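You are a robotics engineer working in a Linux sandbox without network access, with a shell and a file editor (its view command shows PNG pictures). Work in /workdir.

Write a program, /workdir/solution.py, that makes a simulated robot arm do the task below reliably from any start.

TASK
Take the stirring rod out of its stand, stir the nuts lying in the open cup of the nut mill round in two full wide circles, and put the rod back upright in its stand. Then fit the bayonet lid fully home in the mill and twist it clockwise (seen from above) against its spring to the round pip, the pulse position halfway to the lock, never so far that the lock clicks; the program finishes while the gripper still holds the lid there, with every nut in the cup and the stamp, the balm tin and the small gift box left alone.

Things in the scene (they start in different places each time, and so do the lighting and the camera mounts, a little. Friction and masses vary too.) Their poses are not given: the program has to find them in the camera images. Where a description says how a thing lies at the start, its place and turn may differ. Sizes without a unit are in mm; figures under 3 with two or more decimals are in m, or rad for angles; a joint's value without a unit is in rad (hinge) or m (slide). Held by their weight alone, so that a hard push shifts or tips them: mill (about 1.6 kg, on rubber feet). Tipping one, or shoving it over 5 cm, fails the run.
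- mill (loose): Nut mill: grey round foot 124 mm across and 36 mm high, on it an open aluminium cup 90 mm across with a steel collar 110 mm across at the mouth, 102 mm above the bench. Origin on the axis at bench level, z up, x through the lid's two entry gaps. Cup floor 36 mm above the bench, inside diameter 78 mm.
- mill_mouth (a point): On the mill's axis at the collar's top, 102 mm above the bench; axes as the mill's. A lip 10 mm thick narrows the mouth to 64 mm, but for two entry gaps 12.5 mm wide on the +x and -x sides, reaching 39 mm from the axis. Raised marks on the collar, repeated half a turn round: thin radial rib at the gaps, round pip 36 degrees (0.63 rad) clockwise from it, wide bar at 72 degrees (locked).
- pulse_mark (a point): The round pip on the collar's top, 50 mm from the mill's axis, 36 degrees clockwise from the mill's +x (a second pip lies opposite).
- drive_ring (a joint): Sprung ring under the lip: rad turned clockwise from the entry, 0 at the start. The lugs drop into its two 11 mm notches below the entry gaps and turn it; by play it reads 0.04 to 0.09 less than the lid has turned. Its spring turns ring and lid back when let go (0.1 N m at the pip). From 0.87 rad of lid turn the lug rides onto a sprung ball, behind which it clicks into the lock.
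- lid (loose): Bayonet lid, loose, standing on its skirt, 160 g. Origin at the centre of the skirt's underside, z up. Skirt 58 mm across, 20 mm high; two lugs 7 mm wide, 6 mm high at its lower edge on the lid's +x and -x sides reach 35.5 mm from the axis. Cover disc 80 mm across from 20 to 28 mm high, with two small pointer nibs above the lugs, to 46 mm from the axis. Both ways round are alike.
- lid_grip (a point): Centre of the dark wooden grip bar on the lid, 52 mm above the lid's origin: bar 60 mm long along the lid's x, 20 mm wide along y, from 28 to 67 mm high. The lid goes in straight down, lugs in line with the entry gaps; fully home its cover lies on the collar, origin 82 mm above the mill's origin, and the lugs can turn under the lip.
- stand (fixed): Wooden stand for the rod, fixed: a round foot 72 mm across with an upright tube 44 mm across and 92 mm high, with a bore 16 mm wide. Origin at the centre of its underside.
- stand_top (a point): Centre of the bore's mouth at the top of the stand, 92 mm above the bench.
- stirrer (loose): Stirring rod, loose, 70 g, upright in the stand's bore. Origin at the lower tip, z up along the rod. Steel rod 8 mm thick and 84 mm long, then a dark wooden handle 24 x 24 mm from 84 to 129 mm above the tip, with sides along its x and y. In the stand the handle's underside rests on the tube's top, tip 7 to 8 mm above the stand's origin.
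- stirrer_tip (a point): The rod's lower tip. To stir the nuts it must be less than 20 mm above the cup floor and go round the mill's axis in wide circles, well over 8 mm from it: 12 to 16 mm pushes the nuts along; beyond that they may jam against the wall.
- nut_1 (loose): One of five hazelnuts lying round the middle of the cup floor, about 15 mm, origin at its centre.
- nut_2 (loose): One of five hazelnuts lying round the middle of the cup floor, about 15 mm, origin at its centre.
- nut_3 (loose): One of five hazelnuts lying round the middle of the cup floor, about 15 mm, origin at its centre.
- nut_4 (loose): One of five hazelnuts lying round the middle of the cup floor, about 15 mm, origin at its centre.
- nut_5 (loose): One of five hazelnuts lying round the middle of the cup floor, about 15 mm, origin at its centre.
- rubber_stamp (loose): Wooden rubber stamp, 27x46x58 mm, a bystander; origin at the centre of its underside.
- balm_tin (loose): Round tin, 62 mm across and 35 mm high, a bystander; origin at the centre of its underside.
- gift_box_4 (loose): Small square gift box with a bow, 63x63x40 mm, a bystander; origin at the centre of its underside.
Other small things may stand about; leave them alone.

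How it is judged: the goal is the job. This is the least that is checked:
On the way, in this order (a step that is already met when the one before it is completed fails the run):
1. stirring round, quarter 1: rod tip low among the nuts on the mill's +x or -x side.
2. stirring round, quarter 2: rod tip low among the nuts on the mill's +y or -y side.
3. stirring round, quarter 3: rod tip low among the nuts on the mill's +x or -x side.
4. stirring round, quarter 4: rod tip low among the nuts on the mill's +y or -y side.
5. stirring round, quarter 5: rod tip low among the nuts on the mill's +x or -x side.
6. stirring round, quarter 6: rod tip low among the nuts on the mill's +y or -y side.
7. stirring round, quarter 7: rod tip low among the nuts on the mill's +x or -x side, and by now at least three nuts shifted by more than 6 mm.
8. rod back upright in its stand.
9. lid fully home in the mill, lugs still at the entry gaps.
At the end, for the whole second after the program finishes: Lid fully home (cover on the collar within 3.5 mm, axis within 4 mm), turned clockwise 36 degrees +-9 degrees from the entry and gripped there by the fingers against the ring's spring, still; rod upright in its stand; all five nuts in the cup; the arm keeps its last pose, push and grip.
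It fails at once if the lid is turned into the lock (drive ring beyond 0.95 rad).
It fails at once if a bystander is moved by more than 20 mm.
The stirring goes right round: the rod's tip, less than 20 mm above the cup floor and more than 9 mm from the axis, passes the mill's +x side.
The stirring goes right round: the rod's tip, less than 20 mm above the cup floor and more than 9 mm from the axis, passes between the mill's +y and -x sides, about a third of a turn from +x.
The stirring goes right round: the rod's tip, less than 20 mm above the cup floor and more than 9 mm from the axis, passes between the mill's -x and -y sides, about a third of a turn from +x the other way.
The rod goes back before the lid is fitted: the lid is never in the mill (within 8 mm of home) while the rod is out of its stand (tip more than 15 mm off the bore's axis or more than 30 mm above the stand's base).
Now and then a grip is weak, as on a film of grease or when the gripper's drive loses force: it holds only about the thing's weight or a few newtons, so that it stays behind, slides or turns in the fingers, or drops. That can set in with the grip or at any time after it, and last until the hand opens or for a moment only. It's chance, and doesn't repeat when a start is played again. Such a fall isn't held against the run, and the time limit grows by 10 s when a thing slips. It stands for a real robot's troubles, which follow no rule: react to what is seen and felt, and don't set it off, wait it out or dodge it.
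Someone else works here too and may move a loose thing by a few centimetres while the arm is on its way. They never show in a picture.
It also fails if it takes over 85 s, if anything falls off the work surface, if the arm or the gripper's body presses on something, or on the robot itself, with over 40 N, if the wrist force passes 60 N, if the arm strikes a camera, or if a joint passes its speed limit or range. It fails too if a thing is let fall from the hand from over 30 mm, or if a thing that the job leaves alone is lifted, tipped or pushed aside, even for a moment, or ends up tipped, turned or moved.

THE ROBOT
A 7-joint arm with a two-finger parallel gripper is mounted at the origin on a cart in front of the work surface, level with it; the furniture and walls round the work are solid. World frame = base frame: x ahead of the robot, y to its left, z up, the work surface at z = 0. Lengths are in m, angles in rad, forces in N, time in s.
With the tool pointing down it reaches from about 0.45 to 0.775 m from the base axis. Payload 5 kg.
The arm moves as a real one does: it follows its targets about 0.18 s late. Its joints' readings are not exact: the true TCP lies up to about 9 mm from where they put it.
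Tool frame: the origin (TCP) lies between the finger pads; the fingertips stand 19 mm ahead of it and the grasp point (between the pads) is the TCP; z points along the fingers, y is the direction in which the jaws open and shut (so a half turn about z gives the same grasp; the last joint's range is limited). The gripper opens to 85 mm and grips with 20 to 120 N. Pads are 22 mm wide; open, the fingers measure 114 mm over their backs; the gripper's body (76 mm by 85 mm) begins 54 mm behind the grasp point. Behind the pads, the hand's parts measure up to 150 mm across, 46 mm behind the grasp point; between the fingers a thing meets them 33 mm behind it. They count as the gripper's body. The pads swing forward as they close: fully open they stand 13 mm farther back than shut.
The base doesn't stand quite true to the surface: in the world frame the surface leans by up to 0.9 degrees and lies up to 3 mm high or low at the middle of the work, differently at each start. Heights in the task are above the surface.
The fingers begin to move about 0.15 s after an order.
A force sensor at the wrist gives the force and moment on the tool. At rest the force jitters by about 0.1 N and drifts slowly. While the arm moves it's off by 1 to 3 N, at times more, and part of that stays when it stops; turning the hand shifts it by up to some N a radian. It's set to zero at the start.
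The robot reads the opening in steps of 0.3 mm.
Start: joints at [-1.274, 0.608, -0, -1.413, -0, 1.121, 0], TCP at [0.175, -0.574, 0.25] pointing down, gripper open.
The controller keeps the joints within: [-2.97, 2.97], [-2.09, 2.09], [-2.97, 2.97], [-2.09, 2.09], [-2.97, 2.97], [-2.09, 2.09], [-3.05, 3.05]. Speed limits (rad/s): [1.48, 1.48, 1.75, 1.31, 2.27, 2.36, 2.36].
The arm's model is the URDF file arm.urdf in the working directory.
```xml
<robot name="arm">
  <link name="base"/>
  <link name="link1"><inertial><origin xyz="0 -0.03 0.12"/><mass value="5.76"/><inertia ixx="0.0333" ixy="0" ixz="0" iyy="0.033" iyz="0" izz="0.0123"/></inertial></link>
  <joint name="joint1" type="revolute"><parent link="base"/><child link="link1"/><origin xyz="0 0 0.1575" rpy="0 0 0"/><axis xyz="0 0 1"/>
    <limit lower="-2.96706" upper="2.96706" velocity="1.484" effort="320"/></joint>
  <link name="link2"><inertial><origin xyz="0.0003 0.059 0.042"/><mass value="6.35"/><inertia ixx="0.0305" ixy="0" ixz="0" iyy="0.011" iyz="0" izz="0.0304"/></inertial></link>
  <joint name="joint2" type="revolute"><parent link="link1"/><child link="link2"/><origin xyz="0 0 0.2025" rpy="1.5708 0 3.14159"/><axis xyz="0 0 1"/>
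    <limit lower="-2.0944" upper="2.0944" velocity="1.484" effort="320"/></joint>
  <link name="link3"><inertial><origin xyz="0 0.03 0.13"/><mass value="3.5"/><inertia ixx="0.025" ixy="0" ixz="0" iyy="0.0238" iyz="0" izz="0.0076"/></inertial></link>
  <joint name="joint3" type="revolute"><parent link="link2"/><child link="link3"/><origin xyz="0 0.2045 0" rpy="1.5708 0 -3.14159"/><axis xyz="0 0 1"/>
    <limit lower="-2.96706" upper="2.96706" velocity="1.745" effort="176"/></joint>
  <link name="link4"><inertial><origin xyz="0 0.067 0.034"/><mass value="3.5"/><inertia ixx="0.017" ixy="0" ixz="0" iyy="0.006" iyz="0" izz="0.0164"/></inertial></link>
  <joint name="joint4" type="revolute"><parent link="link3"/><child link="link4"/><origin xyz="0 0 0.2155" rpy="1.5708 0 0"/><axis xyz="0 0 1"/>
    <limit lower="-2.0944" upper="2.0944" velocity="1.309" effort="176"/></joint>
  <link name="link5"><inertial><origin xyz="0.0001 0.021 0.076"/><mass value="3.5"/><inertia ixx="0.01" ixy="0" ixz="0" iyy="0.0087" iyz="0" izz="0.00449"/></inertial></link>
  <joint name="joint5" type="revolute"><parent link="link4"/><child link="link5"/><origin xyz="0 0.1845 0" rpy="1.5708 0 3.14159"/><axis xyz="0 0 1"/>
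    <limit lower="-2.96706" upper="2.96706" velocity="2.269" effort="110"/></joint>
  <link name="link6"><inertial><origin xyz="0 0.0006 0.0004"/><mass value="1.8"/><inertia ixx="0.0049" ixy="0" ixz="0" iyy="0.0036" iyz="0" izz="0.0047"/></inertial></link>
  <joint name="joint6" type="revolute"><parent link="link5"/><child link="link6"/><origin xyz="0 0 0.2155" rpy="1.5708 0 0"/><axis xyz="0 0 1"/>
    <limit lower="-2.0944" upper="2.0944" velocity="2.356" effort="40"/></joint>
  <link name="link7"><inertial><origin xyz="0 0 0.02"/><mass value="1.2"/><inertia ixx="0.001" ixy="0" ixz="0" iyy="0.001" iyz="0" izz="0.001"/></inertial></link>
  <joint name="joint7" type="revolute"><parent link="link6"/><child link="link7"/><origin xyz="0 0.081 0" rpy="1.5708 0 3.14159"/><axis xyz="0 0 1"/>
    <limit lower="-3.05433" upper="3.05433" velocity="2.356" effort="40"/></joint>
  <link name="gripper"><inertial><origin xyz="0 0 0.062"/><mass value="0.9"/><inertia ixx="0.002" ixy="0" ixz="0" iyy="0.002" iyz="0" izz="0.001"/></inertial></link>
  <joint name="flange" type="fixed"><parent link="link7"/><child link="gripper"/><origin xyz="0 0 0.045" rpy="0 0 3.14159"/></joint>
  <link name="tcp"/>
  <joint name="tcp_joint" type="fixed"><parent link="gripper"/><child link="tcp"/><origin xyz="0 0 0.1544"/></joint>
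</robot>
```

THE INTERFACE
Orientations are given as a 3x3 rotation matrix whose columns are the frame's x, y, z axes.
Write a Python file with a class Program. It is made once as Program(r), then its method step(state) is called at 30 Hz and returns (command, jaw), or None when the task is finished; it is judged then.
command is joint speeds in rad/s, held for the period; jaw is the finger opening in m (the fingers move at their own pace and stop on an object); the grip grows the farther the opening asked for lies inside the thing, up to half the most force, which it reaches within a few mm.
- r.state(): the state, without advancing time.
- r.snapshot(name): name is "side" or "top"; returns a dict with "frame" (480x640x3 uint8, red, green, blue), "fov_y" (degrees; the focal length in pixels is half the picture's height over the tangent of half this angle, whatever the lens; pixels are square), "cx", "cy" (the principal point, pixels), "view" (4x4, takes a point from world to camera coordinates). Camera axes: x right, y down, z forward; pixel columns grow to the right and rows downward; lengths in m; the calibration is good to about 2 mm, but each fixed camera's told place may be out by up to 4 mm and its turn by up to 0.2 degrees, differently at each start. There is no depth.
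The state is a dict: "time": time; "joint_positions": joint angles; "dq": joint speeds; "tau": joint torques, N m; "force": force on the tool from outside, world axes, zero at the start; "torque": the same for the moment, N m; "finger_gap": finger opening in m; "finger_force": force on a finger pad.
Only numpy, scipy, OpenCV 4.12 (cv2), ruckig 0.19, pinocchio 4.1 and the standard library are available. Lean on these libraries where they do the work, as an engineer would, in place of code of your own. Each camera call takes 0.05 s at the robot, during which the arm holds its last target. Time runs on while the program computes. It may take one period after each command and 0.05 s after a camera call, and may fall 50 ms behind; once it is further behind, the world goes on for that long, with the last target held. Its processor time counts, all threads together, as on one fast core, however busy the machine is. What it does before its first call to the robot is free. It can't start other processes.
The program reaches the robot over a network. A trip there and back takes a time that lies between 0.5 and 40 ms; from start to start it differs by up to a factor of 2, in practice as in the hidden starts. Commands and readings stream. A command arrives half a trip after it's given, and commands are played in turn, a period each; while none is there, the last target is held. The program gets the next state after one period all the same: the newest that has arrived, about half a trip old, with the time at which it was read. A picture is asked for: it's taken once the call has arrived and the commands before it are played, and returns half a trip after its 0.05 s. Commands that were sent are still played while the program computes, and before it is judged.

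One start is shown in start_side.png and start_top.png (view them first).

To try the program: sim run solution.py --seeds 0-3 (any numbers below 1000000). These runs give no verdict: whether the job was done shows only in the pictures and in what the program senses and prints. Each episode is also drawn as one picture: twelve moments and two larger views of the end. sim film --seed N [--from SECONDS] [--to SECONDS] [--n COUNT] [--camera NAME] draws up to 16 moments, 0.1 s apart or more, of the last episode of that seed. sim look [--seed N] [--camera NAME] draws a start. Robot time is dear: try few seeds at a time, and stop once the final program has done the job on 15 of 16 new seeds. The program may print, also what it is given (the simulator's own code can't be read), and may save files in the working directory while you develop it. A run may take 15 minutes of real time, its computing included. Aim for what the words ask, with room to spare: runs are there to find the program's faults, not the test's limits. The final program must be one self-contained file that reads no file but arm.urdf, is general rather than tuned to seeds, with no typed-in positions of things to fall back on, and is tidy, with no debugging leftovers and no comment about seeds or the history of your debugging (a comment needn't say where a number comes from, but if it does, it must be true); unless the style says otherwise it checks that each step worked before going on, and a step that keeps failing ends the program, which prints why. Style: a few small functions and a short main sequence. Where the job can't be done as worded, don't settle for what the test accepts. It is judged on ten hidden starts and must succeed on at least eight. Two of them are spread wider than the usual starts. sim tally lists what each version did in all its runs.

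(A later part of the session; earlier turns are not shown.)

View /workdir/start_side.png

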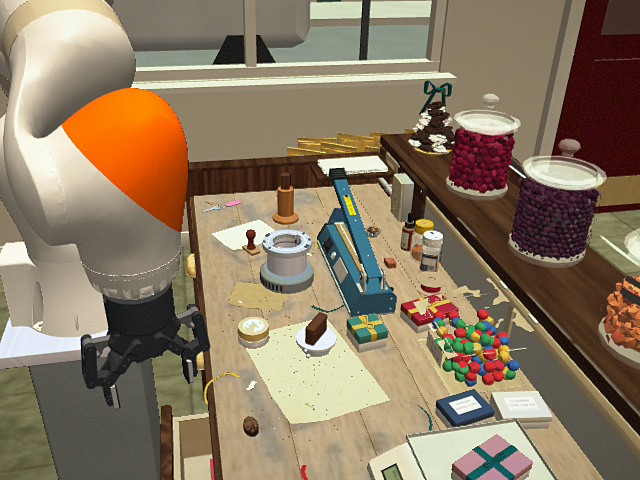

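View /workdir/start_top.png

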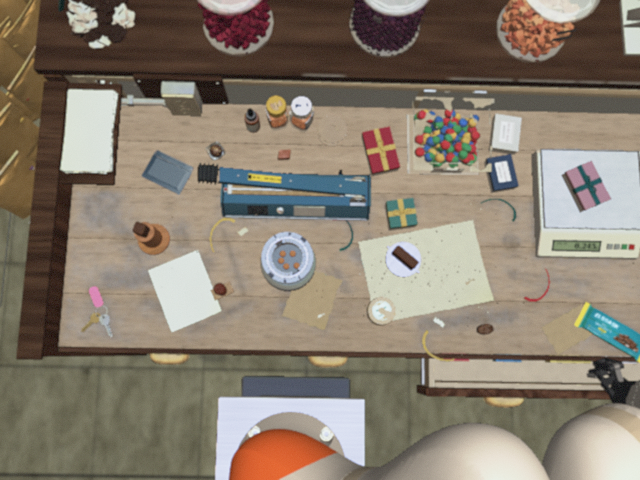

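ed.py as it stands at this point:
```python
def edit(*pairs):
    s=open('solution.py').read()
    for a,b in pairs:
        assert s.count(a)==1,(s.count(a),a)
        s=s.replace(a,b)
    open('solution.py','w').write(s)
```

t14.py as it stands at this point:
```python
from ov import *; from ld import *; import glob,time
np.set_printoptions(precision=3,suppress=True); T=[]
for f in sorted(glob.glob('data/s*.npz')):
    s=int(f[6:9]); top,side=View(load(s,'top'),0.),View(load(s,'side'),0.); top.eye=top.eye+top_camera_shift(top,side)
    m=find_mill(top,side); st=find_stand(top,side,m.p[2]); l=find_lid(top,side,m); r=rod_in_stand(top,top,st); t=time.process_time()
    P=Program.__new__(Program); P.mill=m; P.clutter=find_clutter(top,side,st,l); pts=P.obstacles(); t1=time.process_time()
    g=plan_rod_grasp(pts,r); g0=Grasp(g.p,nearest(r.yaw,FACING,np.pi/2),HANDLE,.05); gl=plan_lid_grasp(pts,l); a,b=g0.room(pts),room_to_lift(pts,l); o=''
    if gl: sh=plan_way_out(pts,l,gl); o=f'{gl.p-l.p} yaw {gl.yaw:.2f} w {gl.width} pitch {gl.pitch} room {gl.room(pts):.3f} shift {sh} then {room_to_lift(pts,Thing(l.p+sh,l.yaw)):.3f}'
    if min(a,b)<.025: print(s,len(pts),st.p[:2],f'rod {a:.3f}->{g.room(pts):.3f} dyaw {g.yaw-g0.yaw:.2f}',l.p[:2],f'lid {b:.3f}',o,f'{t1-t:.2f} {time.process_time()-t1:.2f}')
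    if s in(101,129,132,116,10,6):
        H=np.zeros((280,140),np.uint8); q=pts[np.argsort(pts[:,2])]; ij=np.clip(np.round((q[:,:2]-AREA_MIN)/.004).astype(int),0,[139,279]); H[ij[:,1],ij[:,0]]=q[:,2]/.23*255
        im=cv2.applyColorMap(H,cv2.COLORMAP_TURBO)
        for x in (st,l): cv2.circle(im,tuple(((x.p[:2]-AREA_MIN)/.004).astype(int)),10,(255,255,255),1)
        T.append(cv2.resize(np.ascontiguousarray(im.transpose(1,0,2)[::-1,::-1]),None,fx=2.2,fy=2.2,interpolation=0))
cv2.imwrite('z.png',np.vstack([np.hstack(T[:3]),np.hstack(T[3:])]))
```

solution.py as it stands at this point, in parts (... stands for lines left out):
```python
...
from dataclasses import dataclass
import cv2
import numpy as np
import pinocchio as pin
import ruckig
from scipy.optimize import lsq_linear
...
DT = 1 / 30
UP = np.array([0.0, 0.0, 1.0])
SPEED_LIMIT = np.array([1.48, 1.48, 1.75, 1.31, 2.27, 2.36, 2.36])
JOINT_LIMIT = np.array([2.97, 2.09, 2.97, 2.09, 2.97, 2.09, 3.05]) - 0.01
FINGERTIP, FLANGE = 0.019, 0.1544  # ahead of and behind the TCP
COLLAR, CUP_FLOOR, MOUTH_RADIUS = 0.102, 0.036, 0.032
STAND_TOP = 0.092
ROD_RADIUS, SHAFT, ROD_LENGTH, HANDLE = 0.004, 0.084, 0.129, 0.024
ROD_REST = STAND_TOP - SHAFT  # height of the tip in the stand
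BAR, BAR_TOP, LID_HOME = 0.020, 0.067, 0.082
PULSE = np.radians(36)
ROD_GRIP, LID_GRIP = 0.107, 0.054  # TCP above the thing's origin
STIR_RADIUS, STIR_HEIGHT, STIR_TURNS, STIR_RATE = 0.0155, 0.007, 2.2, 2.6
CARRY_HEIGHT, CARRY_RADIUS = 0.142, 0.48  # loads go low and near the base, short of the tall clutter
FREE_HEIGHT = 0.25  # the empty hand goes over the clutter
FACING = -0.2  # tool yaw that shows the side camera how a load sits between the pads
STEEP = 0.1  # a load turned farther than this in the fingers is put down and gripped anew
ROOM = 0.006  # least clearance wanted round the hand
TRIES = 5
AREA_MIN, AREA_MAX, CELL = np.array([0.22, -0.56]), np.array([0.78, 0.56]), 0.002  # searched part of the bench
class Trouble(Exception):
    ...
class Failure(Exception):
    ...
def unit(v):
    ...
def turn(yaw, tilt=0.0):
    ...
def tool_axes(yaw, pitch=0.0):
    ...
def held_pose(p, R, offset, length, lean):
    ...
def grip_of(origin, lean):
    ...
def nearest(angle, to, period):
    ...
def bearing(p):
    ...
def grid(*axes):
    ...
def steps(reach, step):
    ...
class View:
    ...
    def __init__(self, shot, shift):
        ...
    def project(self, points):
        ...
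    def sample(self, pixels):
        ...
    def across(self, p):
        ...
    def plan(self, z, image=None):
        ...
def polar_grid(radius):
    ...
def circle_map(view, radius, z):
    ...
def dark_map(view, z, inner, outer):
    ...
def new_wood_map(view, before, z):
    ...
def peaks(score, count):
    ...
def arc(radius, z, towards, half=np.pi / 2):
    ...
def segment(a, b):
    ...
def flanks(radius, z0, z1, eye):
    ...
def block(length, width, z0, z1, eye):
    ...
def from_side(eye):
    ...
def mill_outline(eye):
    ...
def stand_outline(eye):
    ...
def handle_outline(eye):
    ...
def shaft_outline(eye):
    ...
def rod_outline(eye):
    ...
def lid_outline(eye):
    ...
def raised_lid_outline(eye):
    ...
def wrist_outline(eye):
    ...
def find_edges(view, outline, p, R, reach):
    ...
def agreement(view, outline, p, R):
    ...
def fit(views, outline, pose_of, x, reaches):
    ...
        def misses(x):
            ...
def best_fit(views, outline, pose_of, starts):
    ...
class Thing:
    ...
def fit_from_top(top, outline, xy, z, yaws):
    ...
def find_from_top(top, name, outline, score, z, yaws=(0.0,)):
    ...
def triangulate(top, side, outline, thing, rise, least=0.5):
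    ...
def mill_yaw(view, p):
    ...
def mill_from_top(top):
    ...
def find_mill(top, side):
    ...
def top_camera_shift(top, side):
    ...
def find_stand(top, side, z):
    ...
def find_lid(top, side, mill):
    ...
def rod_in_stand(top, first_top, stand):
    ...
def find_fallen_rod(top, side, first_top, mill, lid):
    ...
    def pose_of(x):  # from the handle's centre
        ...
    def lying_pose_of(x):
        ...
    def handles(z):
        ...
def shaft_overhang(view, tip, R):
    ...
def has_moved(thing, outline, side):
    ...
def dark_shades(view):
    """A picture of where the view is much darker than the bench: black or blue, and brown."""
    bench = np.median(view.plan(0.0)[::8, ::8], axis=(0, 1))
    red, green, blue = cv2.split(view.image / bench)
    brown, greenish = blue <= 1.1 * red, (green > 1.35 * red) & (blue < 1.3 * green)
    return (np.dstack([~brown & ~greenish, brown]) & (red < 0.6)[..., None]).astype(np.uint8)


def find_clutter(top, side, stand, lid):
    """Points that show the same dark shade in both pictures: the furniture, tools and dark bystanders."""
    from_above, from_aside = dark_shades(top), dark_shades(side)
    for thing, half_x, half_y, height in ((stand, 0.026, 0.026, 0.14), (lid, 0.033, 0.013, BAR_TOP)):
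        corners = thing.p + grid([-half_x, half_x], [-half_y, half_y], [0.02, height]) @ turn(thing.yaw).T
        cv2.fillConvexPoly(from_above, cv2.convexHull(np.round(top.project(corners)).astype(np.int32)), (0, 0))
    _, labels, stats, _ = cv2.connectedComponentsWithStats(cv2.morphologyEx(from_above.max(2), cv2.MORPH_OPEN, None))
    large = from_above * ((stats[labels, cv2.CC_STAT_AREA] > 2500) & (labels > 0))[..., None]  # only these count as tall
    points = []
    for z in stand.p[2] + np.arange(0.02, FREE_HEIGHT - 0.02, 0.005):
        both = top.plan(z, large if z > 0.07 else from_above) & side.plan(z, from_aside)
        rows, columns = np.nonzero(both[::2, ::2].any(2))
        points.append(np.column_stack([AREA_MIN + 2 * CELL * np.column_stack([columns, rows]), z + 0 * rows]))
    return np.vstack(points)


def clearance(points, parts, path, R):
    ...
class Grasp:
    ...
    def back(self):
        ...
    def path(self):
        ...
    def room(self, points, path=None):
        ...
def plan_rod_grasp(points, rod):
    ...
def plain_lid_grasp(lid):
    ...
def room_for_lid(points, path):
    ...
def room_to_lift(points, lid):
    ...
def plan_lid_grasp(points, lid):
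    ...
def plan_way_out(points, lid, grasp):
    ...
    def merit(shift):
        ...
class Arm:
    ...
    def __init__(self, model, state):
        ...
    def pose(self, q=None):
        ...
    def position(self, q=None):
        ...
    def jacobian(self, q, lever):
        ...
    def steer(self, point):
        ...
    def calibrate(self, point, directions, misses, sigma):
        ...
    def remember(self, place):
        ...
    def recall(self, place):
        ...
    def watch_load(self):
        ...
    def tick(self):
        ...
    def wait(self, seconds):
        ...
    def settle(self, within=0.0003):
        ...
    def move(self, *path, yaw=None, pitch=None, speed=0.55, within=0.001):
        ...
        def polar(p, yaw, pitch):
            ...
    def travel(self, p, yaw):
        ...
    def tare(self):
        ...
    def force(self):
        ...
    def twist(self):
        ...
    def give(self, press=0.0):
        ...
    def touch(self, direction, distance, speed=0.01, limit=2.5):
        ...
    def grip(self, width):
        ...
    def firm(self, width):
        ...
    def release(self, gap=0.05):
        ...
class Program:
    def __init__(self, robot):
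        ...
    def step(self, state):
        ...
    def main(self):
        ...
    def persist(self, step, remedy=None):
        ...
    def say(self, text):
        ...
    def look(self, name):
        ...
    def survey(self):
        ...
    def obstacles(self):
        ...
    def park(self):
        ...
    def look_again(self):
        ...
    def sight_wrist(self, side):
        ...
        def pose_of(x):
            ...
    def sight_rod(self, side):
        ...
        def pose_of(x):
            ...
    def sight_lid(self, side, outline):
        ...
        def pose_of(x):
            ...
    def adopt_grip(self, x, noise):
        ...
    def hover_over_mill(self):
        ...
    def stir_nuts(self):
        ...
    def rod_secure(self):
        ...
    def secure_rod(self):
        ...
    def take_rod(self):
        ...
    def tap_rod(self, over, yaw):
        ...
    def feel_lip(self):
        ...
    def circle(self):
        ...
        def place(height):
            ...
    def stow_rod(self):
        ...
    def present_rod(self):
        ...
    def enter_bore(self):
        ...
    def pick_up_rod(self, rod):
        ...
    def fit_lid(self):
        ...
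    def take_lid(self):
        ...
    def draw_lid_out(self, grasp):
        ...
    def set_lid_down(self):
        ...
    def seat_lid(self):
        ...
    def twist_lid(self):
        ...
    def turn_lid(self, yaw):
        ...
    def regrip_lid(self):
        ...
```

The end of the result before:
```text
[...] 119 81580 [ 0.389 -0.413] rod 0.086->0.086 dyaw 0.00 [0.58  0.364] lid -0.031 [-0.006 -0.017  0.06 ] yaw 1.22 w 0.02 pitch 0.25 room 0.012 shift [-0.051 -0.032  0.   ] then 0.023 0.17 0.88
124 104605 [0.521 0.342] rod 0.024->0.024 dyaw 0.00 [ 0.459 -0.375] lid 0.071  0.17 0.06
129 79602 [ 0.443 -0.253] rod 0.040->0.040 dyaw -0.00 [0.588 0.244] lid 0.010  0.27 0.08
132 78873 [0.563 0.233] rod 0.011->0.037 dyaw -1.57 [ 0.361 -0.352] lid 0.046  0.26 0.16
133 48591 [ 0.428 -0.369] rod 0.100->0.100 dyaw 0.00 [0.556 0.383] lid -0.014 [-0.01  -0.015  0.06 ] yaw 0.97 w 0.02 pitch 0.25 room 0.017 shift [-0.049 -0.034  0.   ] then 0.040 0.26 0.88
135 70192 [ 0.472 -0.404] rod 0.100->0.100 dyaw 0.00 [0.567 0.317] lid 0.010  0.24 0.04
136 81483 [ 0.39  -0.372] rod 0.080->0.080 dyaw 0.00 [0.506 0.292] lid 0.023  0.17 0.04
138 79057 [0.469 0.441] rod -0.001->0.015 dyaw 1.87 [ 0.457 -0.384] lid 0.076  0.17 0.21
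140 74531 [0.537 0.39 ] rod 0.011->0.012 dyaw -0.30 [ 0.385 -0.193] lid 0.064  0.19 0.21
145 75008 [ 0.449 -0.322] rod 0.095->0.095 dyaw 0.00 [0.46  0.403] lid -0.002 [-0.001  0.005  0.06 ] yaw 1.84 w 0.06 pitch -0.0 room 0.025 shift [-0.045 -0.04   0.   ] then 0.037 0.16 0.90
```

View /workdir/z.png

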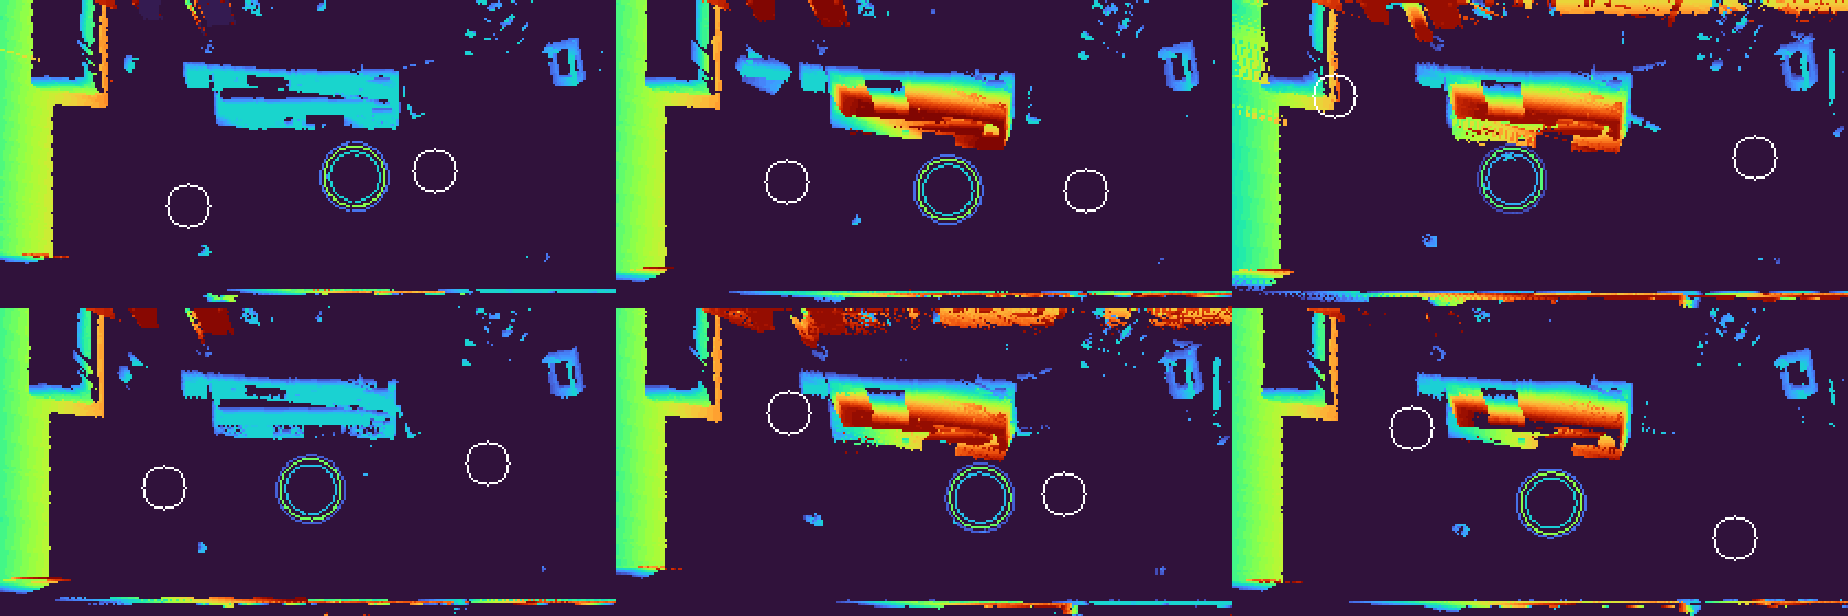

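```bash
cd /workdir && python - <<'E'
from ed import edit
edit(('''    _, labels, stats, _ = cv2.connectedComponentsWithStats(cv2.morphologyEx(from_above.max(2), cv2.MORPH_OPEN, None))
    large = from_above * ((stats[labels, cv2.CC_STAT_AREA] > 2500) & (labels > 0))[..., None]  # only these count as tall
''','''    dark = from_above.max(2)
    _, labels = cv2.connectedComponents(cv2.dilate(dark, None))
    large = from_above * (np.bincount(labels.ravel(), dark.ravel())[labels] > 2000)[..., None]  # only these count as tall
'''),
("(green > 1.35 * red) & (blue < 1.3 * green)","(green > 1.4 * red) & (blue < 1.22 * green)"))
E
sed -i 's/if s in(101,129,132,116,10,6)/if s in(101,129,132,116,10,6,9,133,146)/; s/np.hstack(T\[3:\])/np.hstack(T[3:6]),np.hstack(T[6:])/' t14.py; python t14.py
```

View /workdir/z.png

```text
0 78275 [ 0.454 -0.359] rod 0.100->0.100 dyaw 0.00 [0.543 0.272] lid 0.017  0.25 0.07
2 91915 [0.433 0.324] rod 0.072->0.072 dyaw 0.00 [ 0.592 -0.258] lid 0.013  0.25 0.10
7 81847 [ 0.367 -0.203] rod 0.057->0.057 dyaw 0.00 [0.605 0.324] lid 0.002 [-0.003 -0.018  0.06 ] yaw 1.39 w 0.02 pitch 0.0 room 0.023 shift [-0.053 -0.028  0.   ] then 0.034 0.17 0.82
9 91998 [0.36  0.356] rod 0.050->0.050 dyaw -0.00 [ 0.499 -0.222] lid 0.017  0.18 0.10
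12 91253 [ 0.324 -0.379] rod 0.038->0.038 dyaw -0.00 [0.478 0.398] lid 0.016  0.17 0.09
15 94597 [0.553 0.319] rod 0.018->0.018 dyaw 0.00 [ 0.576 -0.363] lid 0.027  0.17 0.05
101 92108 [ 0.494 -0.389] rod 0.095->0.095 dyaw 0.00 [0.607 0.373] lid -0.038 [-0.002 -0.005  0.06 ] yaw 1.25 w 0.06 pitch 0.5 room 0.004 shift [-0.1    0.005  0.   ] then 0.023 0.17 0.96
104 89082 [ 0.493 -0.36 ] rod 0.100->0.100 dyaw 0.00 [0.512 0.366] lid 0.004 [-0.007 -0.017  0.06 ] yaw 1.19 w 0.02 pitch 0.0 room 0.022 shift [-0.049 -0.035  0.   ] then 0.061 0.18 1.03
105 86963 [ 0.446 -0.267] rod 0.076->0.076 dyaw 0.00 [0.583 0.324] lid 0.001 [ 0.009 -0.016  0.06 ] yaw -1.05 w 0.02 pitch -0.0 room 0.014 shift [-0.052 -0.029  0.   ] then 0.034 0.17 0.81
106 101246 [0.457 0.407] rod 0.010->0.036 dyaw 1.57 [ 0.356 -0.242] lid 0.037  0.17 0.25
109 83788 [ 0.433 -0.415] rod 0.100->0.100 dyaw -0.00 [0.546 0.362] lid -0.017 [-0.    -0.018  0.06 ] yaw 1.55 w 0.02 pitch 0.25 room 0.013 shift [-0.05  -0.033  0.   ] then 0.020 0.16 0.86
110 76184 [0.553 0.296] rod 0.001->0.030 dyaw 1.57 [ 0.571 -0.24 ] lid 0.006 [ 0.    -0.005  0.06 ] yaw -1.49 w 0.06 pitch -0.0 room 0.037 shift [-0.059 -0.012  0.   ] then 0.022 0.17 0.77
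111 84187 [0.385 0.357] rod 0.051->0.051 dyaw 0.00 [ 0.325 -0.337] lid 0.016  0.16 0.05
112 80214 [ 0.488 -0.331] rod 0.086->0.086 dyaw 0.00 [0.391 0.274] lid 0.021  0.17 0.02
114 83660 [0.394 0.148] rod 0.032->0.032 dyaw 0.00 [ 0.421 -0.174] lid 0.015  0.17 0.07
119 85279 [ 0.389 -0.413] rod 0.086->0.086 dyaw 0.00 [0.58  0.364] lid -0.031 [-0.006 -0.017  0.06 ] yaw 1.22 w 0.02 pitch 0.25 room 0.012 shift [-0.051 -0.032  0.   ] then 0.023 0.16 0.88
124 107713 [0.521 0.342] rod 0.024->0.024 dyaw 0.00 [ 0.459 -0.375] lid 0.071  0.17 0.07
129 85285 [ 0.443 -0.253] rod 0.040->0.040 dyaw -0.00 [0.588 0.244] lid -0.019 [-0.001  0.005  0.06 ] yaw 1.87 w 0.06 pitch -0.25 room 0.018 shift [-0.098  0.021  0.   ] then 0.045 0.17 0.88
132 81344 [0.563 0.233] rod -0.018->0.003 dyaw -1.57 [ 0.361 -0.352] lid 0.046  0.17 0.13
133 68731 [ 0.428 -0.369] rod 0.100->0.100 dyaw 0.00 [0.556 0.383] lid -0.014 [-0.01  -0.015  0.06 ] yaw 0.97 w 0.02 pitch 0.25 room 0.017 shift [-0.049 -0.034  0.   ] then 0.040 0.16 0.85
135 72604 [ 0.472 -0.404] rod 0.100->0.100 dyaw 0.00 [0.567 0.317] lid 0.010  0.17 0.05
136 88832 [ 0.39  -0.372] rod 0.080->0.080 dyaw 0.00 [0.506 0.292] lid 0.023  0.17 0.05
138 81851 [0.469 0.441] rod -0.001->0.015 dyaw 1.87 [ 0.457 -0.384] lid 0.076  0.25 0.30
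140 77690 [0.537 0.39 ] rod 0.011->0.012 dyaw -0.30 [ 0.385 -0.193] lid 0.064  0.16 0.21
145 79965 [ 0.449 -0.322] rod 0.095->0.095 dyaw 0.00 [0.46  0.403] lid -0.002 [-0.001  0.005  0.06 ] yaw 1.84 w 0.06 pitch -0.0 room 0.025 shift [-0.045 -0.04   0.   ] then 0.037 0.16 0.93
```

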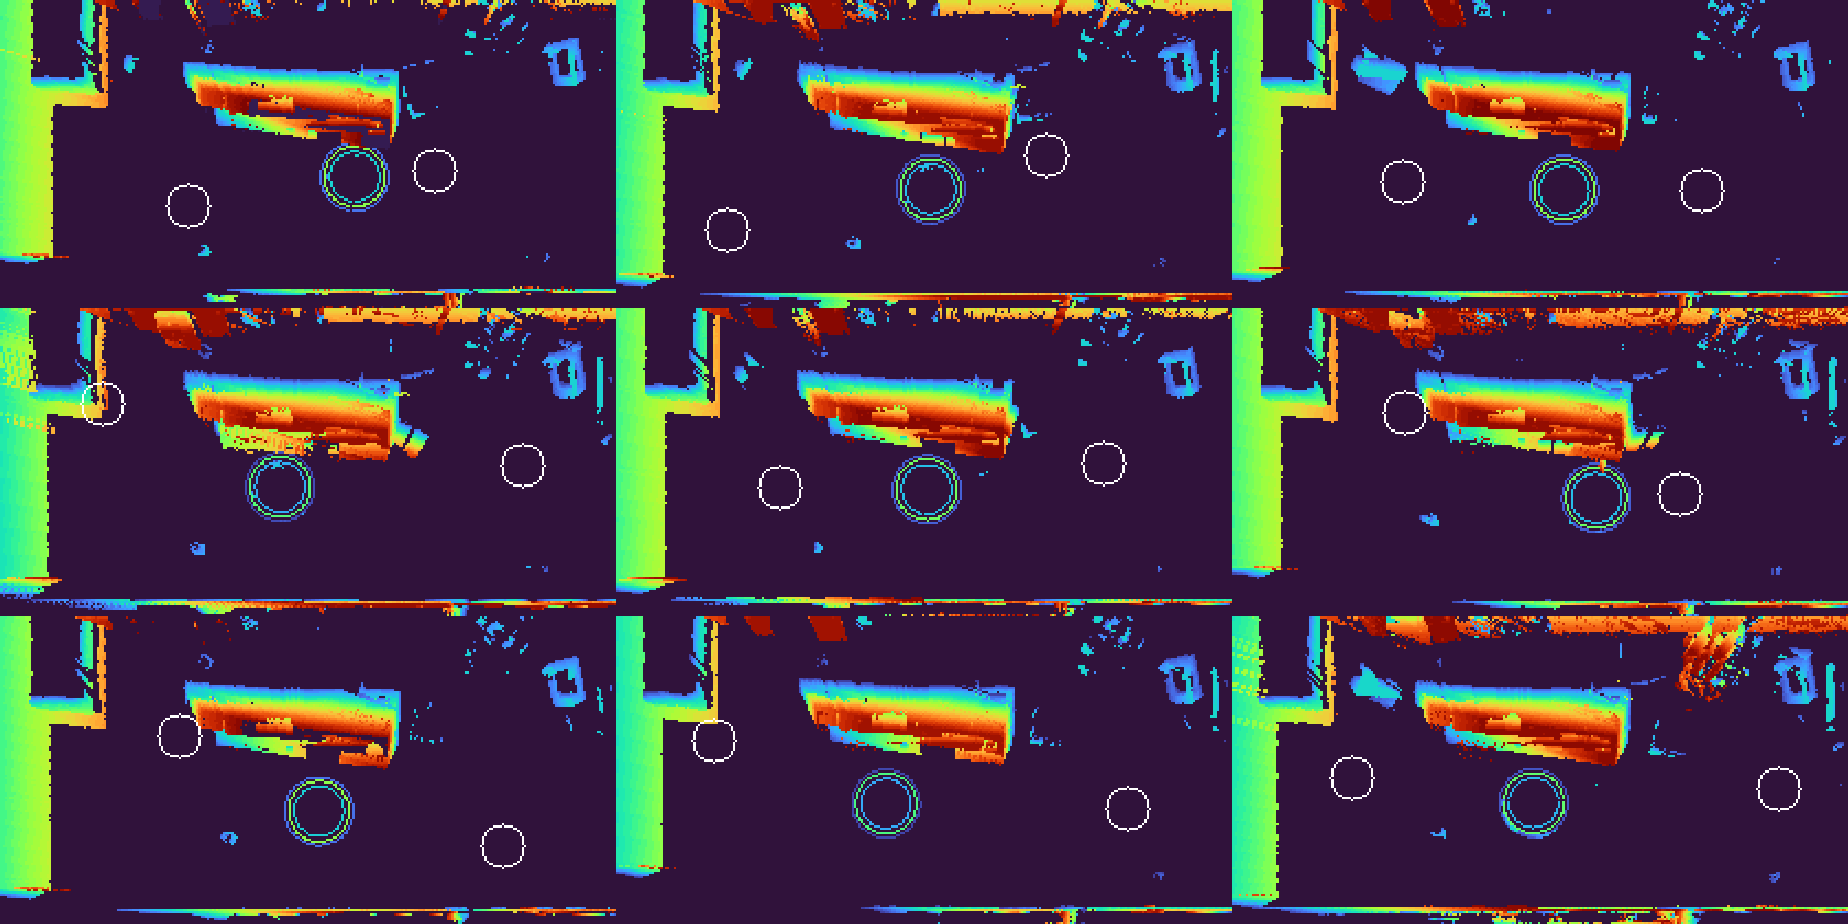

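```bash
cd /workdir && cat solution.py hook.py > dev.py; for s in 101 129 132; do sim run dev.py --seeds $s; done 2>&1 | cut -c1-220
```

```text
seed 101: ran (60.91 s, 1.44 s of it while the program computed)
  peaks (forces smoothed over 0.04 s; joint_speed as a share of its limit): {'wrist_N': 24.89, 'joint_speed': 0.85}
  printed:
       [0.0] lid [-1.2 -0.1] q0.89
       [2.8] W [-3.6 -0.7] q0.85
       [4.6] hit 6.9 | MISS -5.1
       [11.0] W [-3.4 -0.2] q0.87 | shaft [  0.1 -16.4] q0.97 | over 1.0
       [13.8] hit 12.9
       [15.4] hit 3.3 | MISS -4.3
       [23.5] shaft [ -0.1 -23.2] q0.94 | over 1.5
       [26.2] W [0.4 1. ] q0.75 | shaft [-0.  -6.8] q0.93 | over 2.5
       [28.4] free
       [30.7] hit 6.5
       [34.1] W [-3.  -1.8] q0.93
       [41.1] free
       [45.9] hit 7.7
       [53.5] FORCE 31 gap 19.5
       [53.6] FORCE 63 gap 18.9
       [54.2] W [0.4 0.1] q0.93 | raised_lid [ -1.9  59.1 -43.6] q0.82
       [57.7] hit 22.6
       [57.8] lid [ -1.7  59.5 -24.6] q0.78
     59.5 s  done: holding the lid at the pulse mark
    file runs/r-507.pk
       end F [0.5107 2.1747 3.4985] Mz 0.1173683909084584 rel [-0.7978  0.4801 83.0438] mill [ 0.4533  0.0492 -0.0063] 0.11191677673315792 stand [ 0.4939 -0.3888 -0.0031] lid [ 0.5074  0.3776 -0.0064]
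seed 101 drawn, picture: /workdir/pics/film_94_101.png
1 run
seed 129: ran (57.22 s, 1.26 s of it while the program computed)
  peaks (forces smoothed over 0.04 s; joint_speed as a share of its limit): {'wrist_N': 28.99, 'joint_speed': 0.73}
  printed:
       [0.0] lid [-0.4  4.4] q0.83
       [2.6] W [-5.7 -0.4] q0.87
       [4.7] hit 9.2 | MISS -2.8
       [9.8] W [-0.5  0.1] q0.79 | shaft [-0.4 -8.5] q0.94 | over -0.5
       [12.1] hit 8.9
       [13.7] hit 3.2 | MISS -0.3
       [21.9] shaft [ 0.4 -0.1] q0.87 | over 0.0
       [23.4] W [0.5 0.3] q0.68 | shaft [1.6 6.3] q0.72 | over 1.0
       [25.6] free
       [27.9] hit 6.9
       [31.1] W [-1.9 -1. ] q0.90
       [37.5] free
       [42.3] hit 7.3
       [50.4] W [-0.8  0.5] q0.72 | raised_lid [-1.7 56.1 -2.5] q0.73
       [54.0] hit 23.6
       [54.1] lid [ -2.4  55.6 -20.2] q0.69
     55.8 s  done: holding the lid at the pulse mark
    file runs/r-510.pk
       end F [-0.9428  1.9136  5.3727] Mz 0.13164597775372106 rel [ 0.1892  0.7139 82.8538] mill [ 0.4334 -0.1037 -0.0005] 0.47022665461710744 stand [ 0.4427 -0.2533 -0.0019] lid [0.4906 0.2649 0.0036]
seed 129 drawn, picture: /workdir/pics/film_95_129.png
1 run
seed 132: ran (52.32 s, 0.69 s of it while the program computed)
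  peaks (forces smoothed over 0.04 s; joint_speed as a share of its limit): {'wrist_N': 20.08, 'joint_speed': 0.74}
  printed:
       [0.0] lid [0.3 1.9] q0.83
       [3.8] W [-9.   1.5] q0.94
       [6.3] hit 13.5 | MISS 1.5
       [12.3] W [1.3 1.1] q0.88 | shaft [-3.3  7.6] q0.99 | over 1.5
       [14.6] hit 8.9
       [16.3] hit 3.5 | MISS -0.2
       [24.5] shaft [-2.7 12.8] q0.99 | over 1.0
       [26.6] W [-0.2 -0.8] q0.91 | shaft [-1.7 12.6] q0.80 | over -0.5
       [30.1] hit 5.2
       [31.3] hit 3.3
       [33.1] free
       [35.3] hit 7.0
       [39.0] W [2.2 4.9] q0.89
       [41.4] free
       [45.5] W [-1.3  0.8] q0.88 | raised_lid [-1.2 55.8 -5.9] q0.78
       [49.2] hit 24.0 | lid [-1.7 55.6 14.5] q0.74
     50.9 s  done: holding the lid at the pulse mark
    file runs/r-643.pk
       end F [2.4126 1.943  0.2739] Mz 0.10793596978085973 rel [-1.0213  1.2217 82.8416] mill [ 0.4236 -0.0215  0.0063] -0.4375383405009554 stand [0.5632 0.2333 0.0061] lid [ 0.3613 -0.3522  0.0082]
seed 132 drawn, picture: /workdir/pics/film_96_132.png
1 run
```

View /workdir/pics/film_94_101.png

```bash
cd /workdir && sim film --seed 101 --from 34 --to 53 --n 16 --camera side; cat hook.py drop.py
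```

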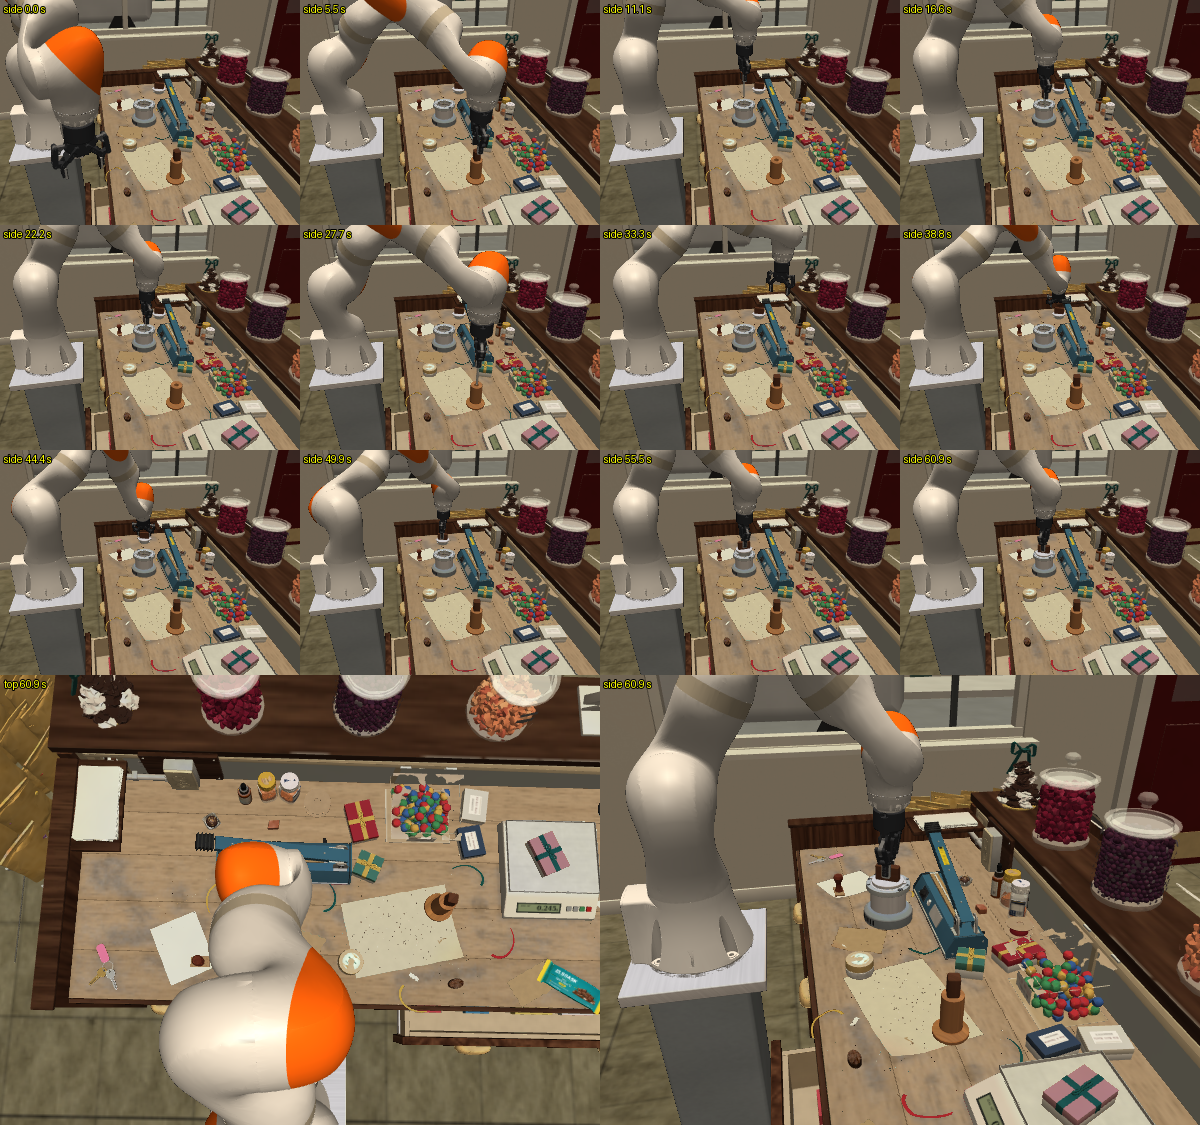

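```text
picture: /workdir/pics/part_1_101.png

import pickle as _pk, os as _os, time as _tm
np.set_printoptions(precision=4, suppress=True, linewidth=200)
class _Rec:
    def __init__(s, r, o): s.r, s.o = r, o
    def state(s): return s.r.state()
    def snapshot(s, n):
        a = s.r.snapshot(n); arm = s.o.arm
        s.o._shots.append(dict(name=n, shot=a, state=arm.state, pose=arm.pose(), point=arm.point.copy(), pitch=arm.pitch)); return a
_Base = Program
class Program(_Base):
    def __init__(s, r):
        s._shots, s._log, s._said = [], [], []
        super().__init__(_Rec(r, s))
    def say(s, t):
        s._said.append((s.arm.state['time'], t)); super().say(t)
    def step(s, st):
        try: out = super().step(st)
        except Exception:
            import traceback; print(traceback.format_exc()); out = None
        s._log.append((st, s.arm.p.copy(), s.arm.position(), s.arm.yaw, s.arm.jaw))
        if out is None or (st['time'] > 83 and not hasattr(s, '_saved')):
            s._saved = 1
            for n in ('side', 'top'): s.robot.snapshot(n)
            things = {k: dict(p=v.p, yaw=v.yaw) for k, v in vars(s).items() if isinstance(v, Thing)}
            _os.makedirs('runs', exist_ok=True)
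            _pk.dump(dict(log=s._log, shots=s._shots, said=s._said, things=things), open(f"runs/r{s._shots[0]['shot']['view'][0,3]*1e4:.0f}.pk", 'wb'))
            print('file', f"runs/r{s._shots[0]['shot']['view'][0,3]*1e4:.0f}.pk")
        return out

def _wrap(name, fmt):
    f = globals()[name]
    def g(*a, **k):
        out = f(*a, **k); t = fmt(a, out); t and _trace.append(t); return out
    globals()[name] = g
_trace = []
_wrap('best_fit', lambda a, o: f"{a[1].__name__[:-8]} {np.round(o[0]*1e3,1)} q{o[1]:.2f}" if a[1].__name__[:4] not in ('wris','mill','stan','hand') and not (a[1] is lid_outline and a[0][0].eye[2]>1) else '')
_wrap('fit', lambda a, o: f'W {np.round(o[0]*1e3,1)} q{o[1]:.2f}' if a[4][0]==6 else '')
_wrap('shaft_overhang', lambda a, o: f"over {o*1e3:.1f}")
_cal = Arm.calibrate
def _c(s, pt, d, m, sg):
    if len(m) == 1: _trace.append(f"MISS {m[0]*1e3:.1f}")
    _cal(s, pt, d, m, sg)
Arm.calibrate = _c
_touch = Arm.touch
def _t(s, *a, **k):
    p0 = s.p.copy(); c = yield from _touch(s, *a, **k)
    _trace.append('free' if c is None else f"hit {np.linalg.norm(c-p0)*1e3:.1f}"); return c
Arm.touch = _t
_P2 = Program
class Program(_P2):
    _ff = 0
    def step(s, st):
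        ff = st['finger_force']
        if s.arm.held and (ff < 45) != (s._ff < 45): _trace.append(f"FORCE {ff:.0f} gap {st['finger_gap']*1e3:.1f}")
        s._ff = ff if s.arm.held else 60
        out = super().step(st)
        if _trace: print(f"   [{st['time']:.1f}]", ' | '.join(_trace)); _trace.clear()
        if out is None: print('   end F', s.arm.force(), 'Mz', s.arm.twist(), 'rel', (s.arm.position()-s.mill.p)*1e3, 'mill', s.mill.p, s.mill.yaw, 'stand', s.stand.p, 'lid', s.lid.p)
        return out

_P3 = Program
class Program(_P3):
    _t0 = None
    def step(s, st):
        out = super().step(st)
        a = s.arm
        if s._t0 is None and a.held:
            p = a.position(); dm = np.linalg.norm((p - s.mill.p)[:2]); z = p[2] - s.mill.p[2]
            rod = a.held == HANDLE
            if dict(A=rod and z > .13 and dm < .25, B=rod and dm < .03 and z < .046, C=rod and z > .025 and dm > .1,
                    D=not rod and z > .13 and dm < .2, E=not rod and dm < .01 and z < .13,
                    F=rod and dm < .03 and .1 < z < .125 and st['time'] > 20)[MODE]:
                s._t0 = st['time']; print('DROP', s._t0)
        if out is not None and s._t0 is not None and st['time'] - s._t0 < (.7 if MODE == 'B' else .35):
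            return out[0], 0.03
        return out
if globals().get('STOP'):
    def find_fallen_rod(*a): raise Failure('sample')
```

View /workdir/pics/part_1_101.png

View /workdir/pics/film_96_132.png

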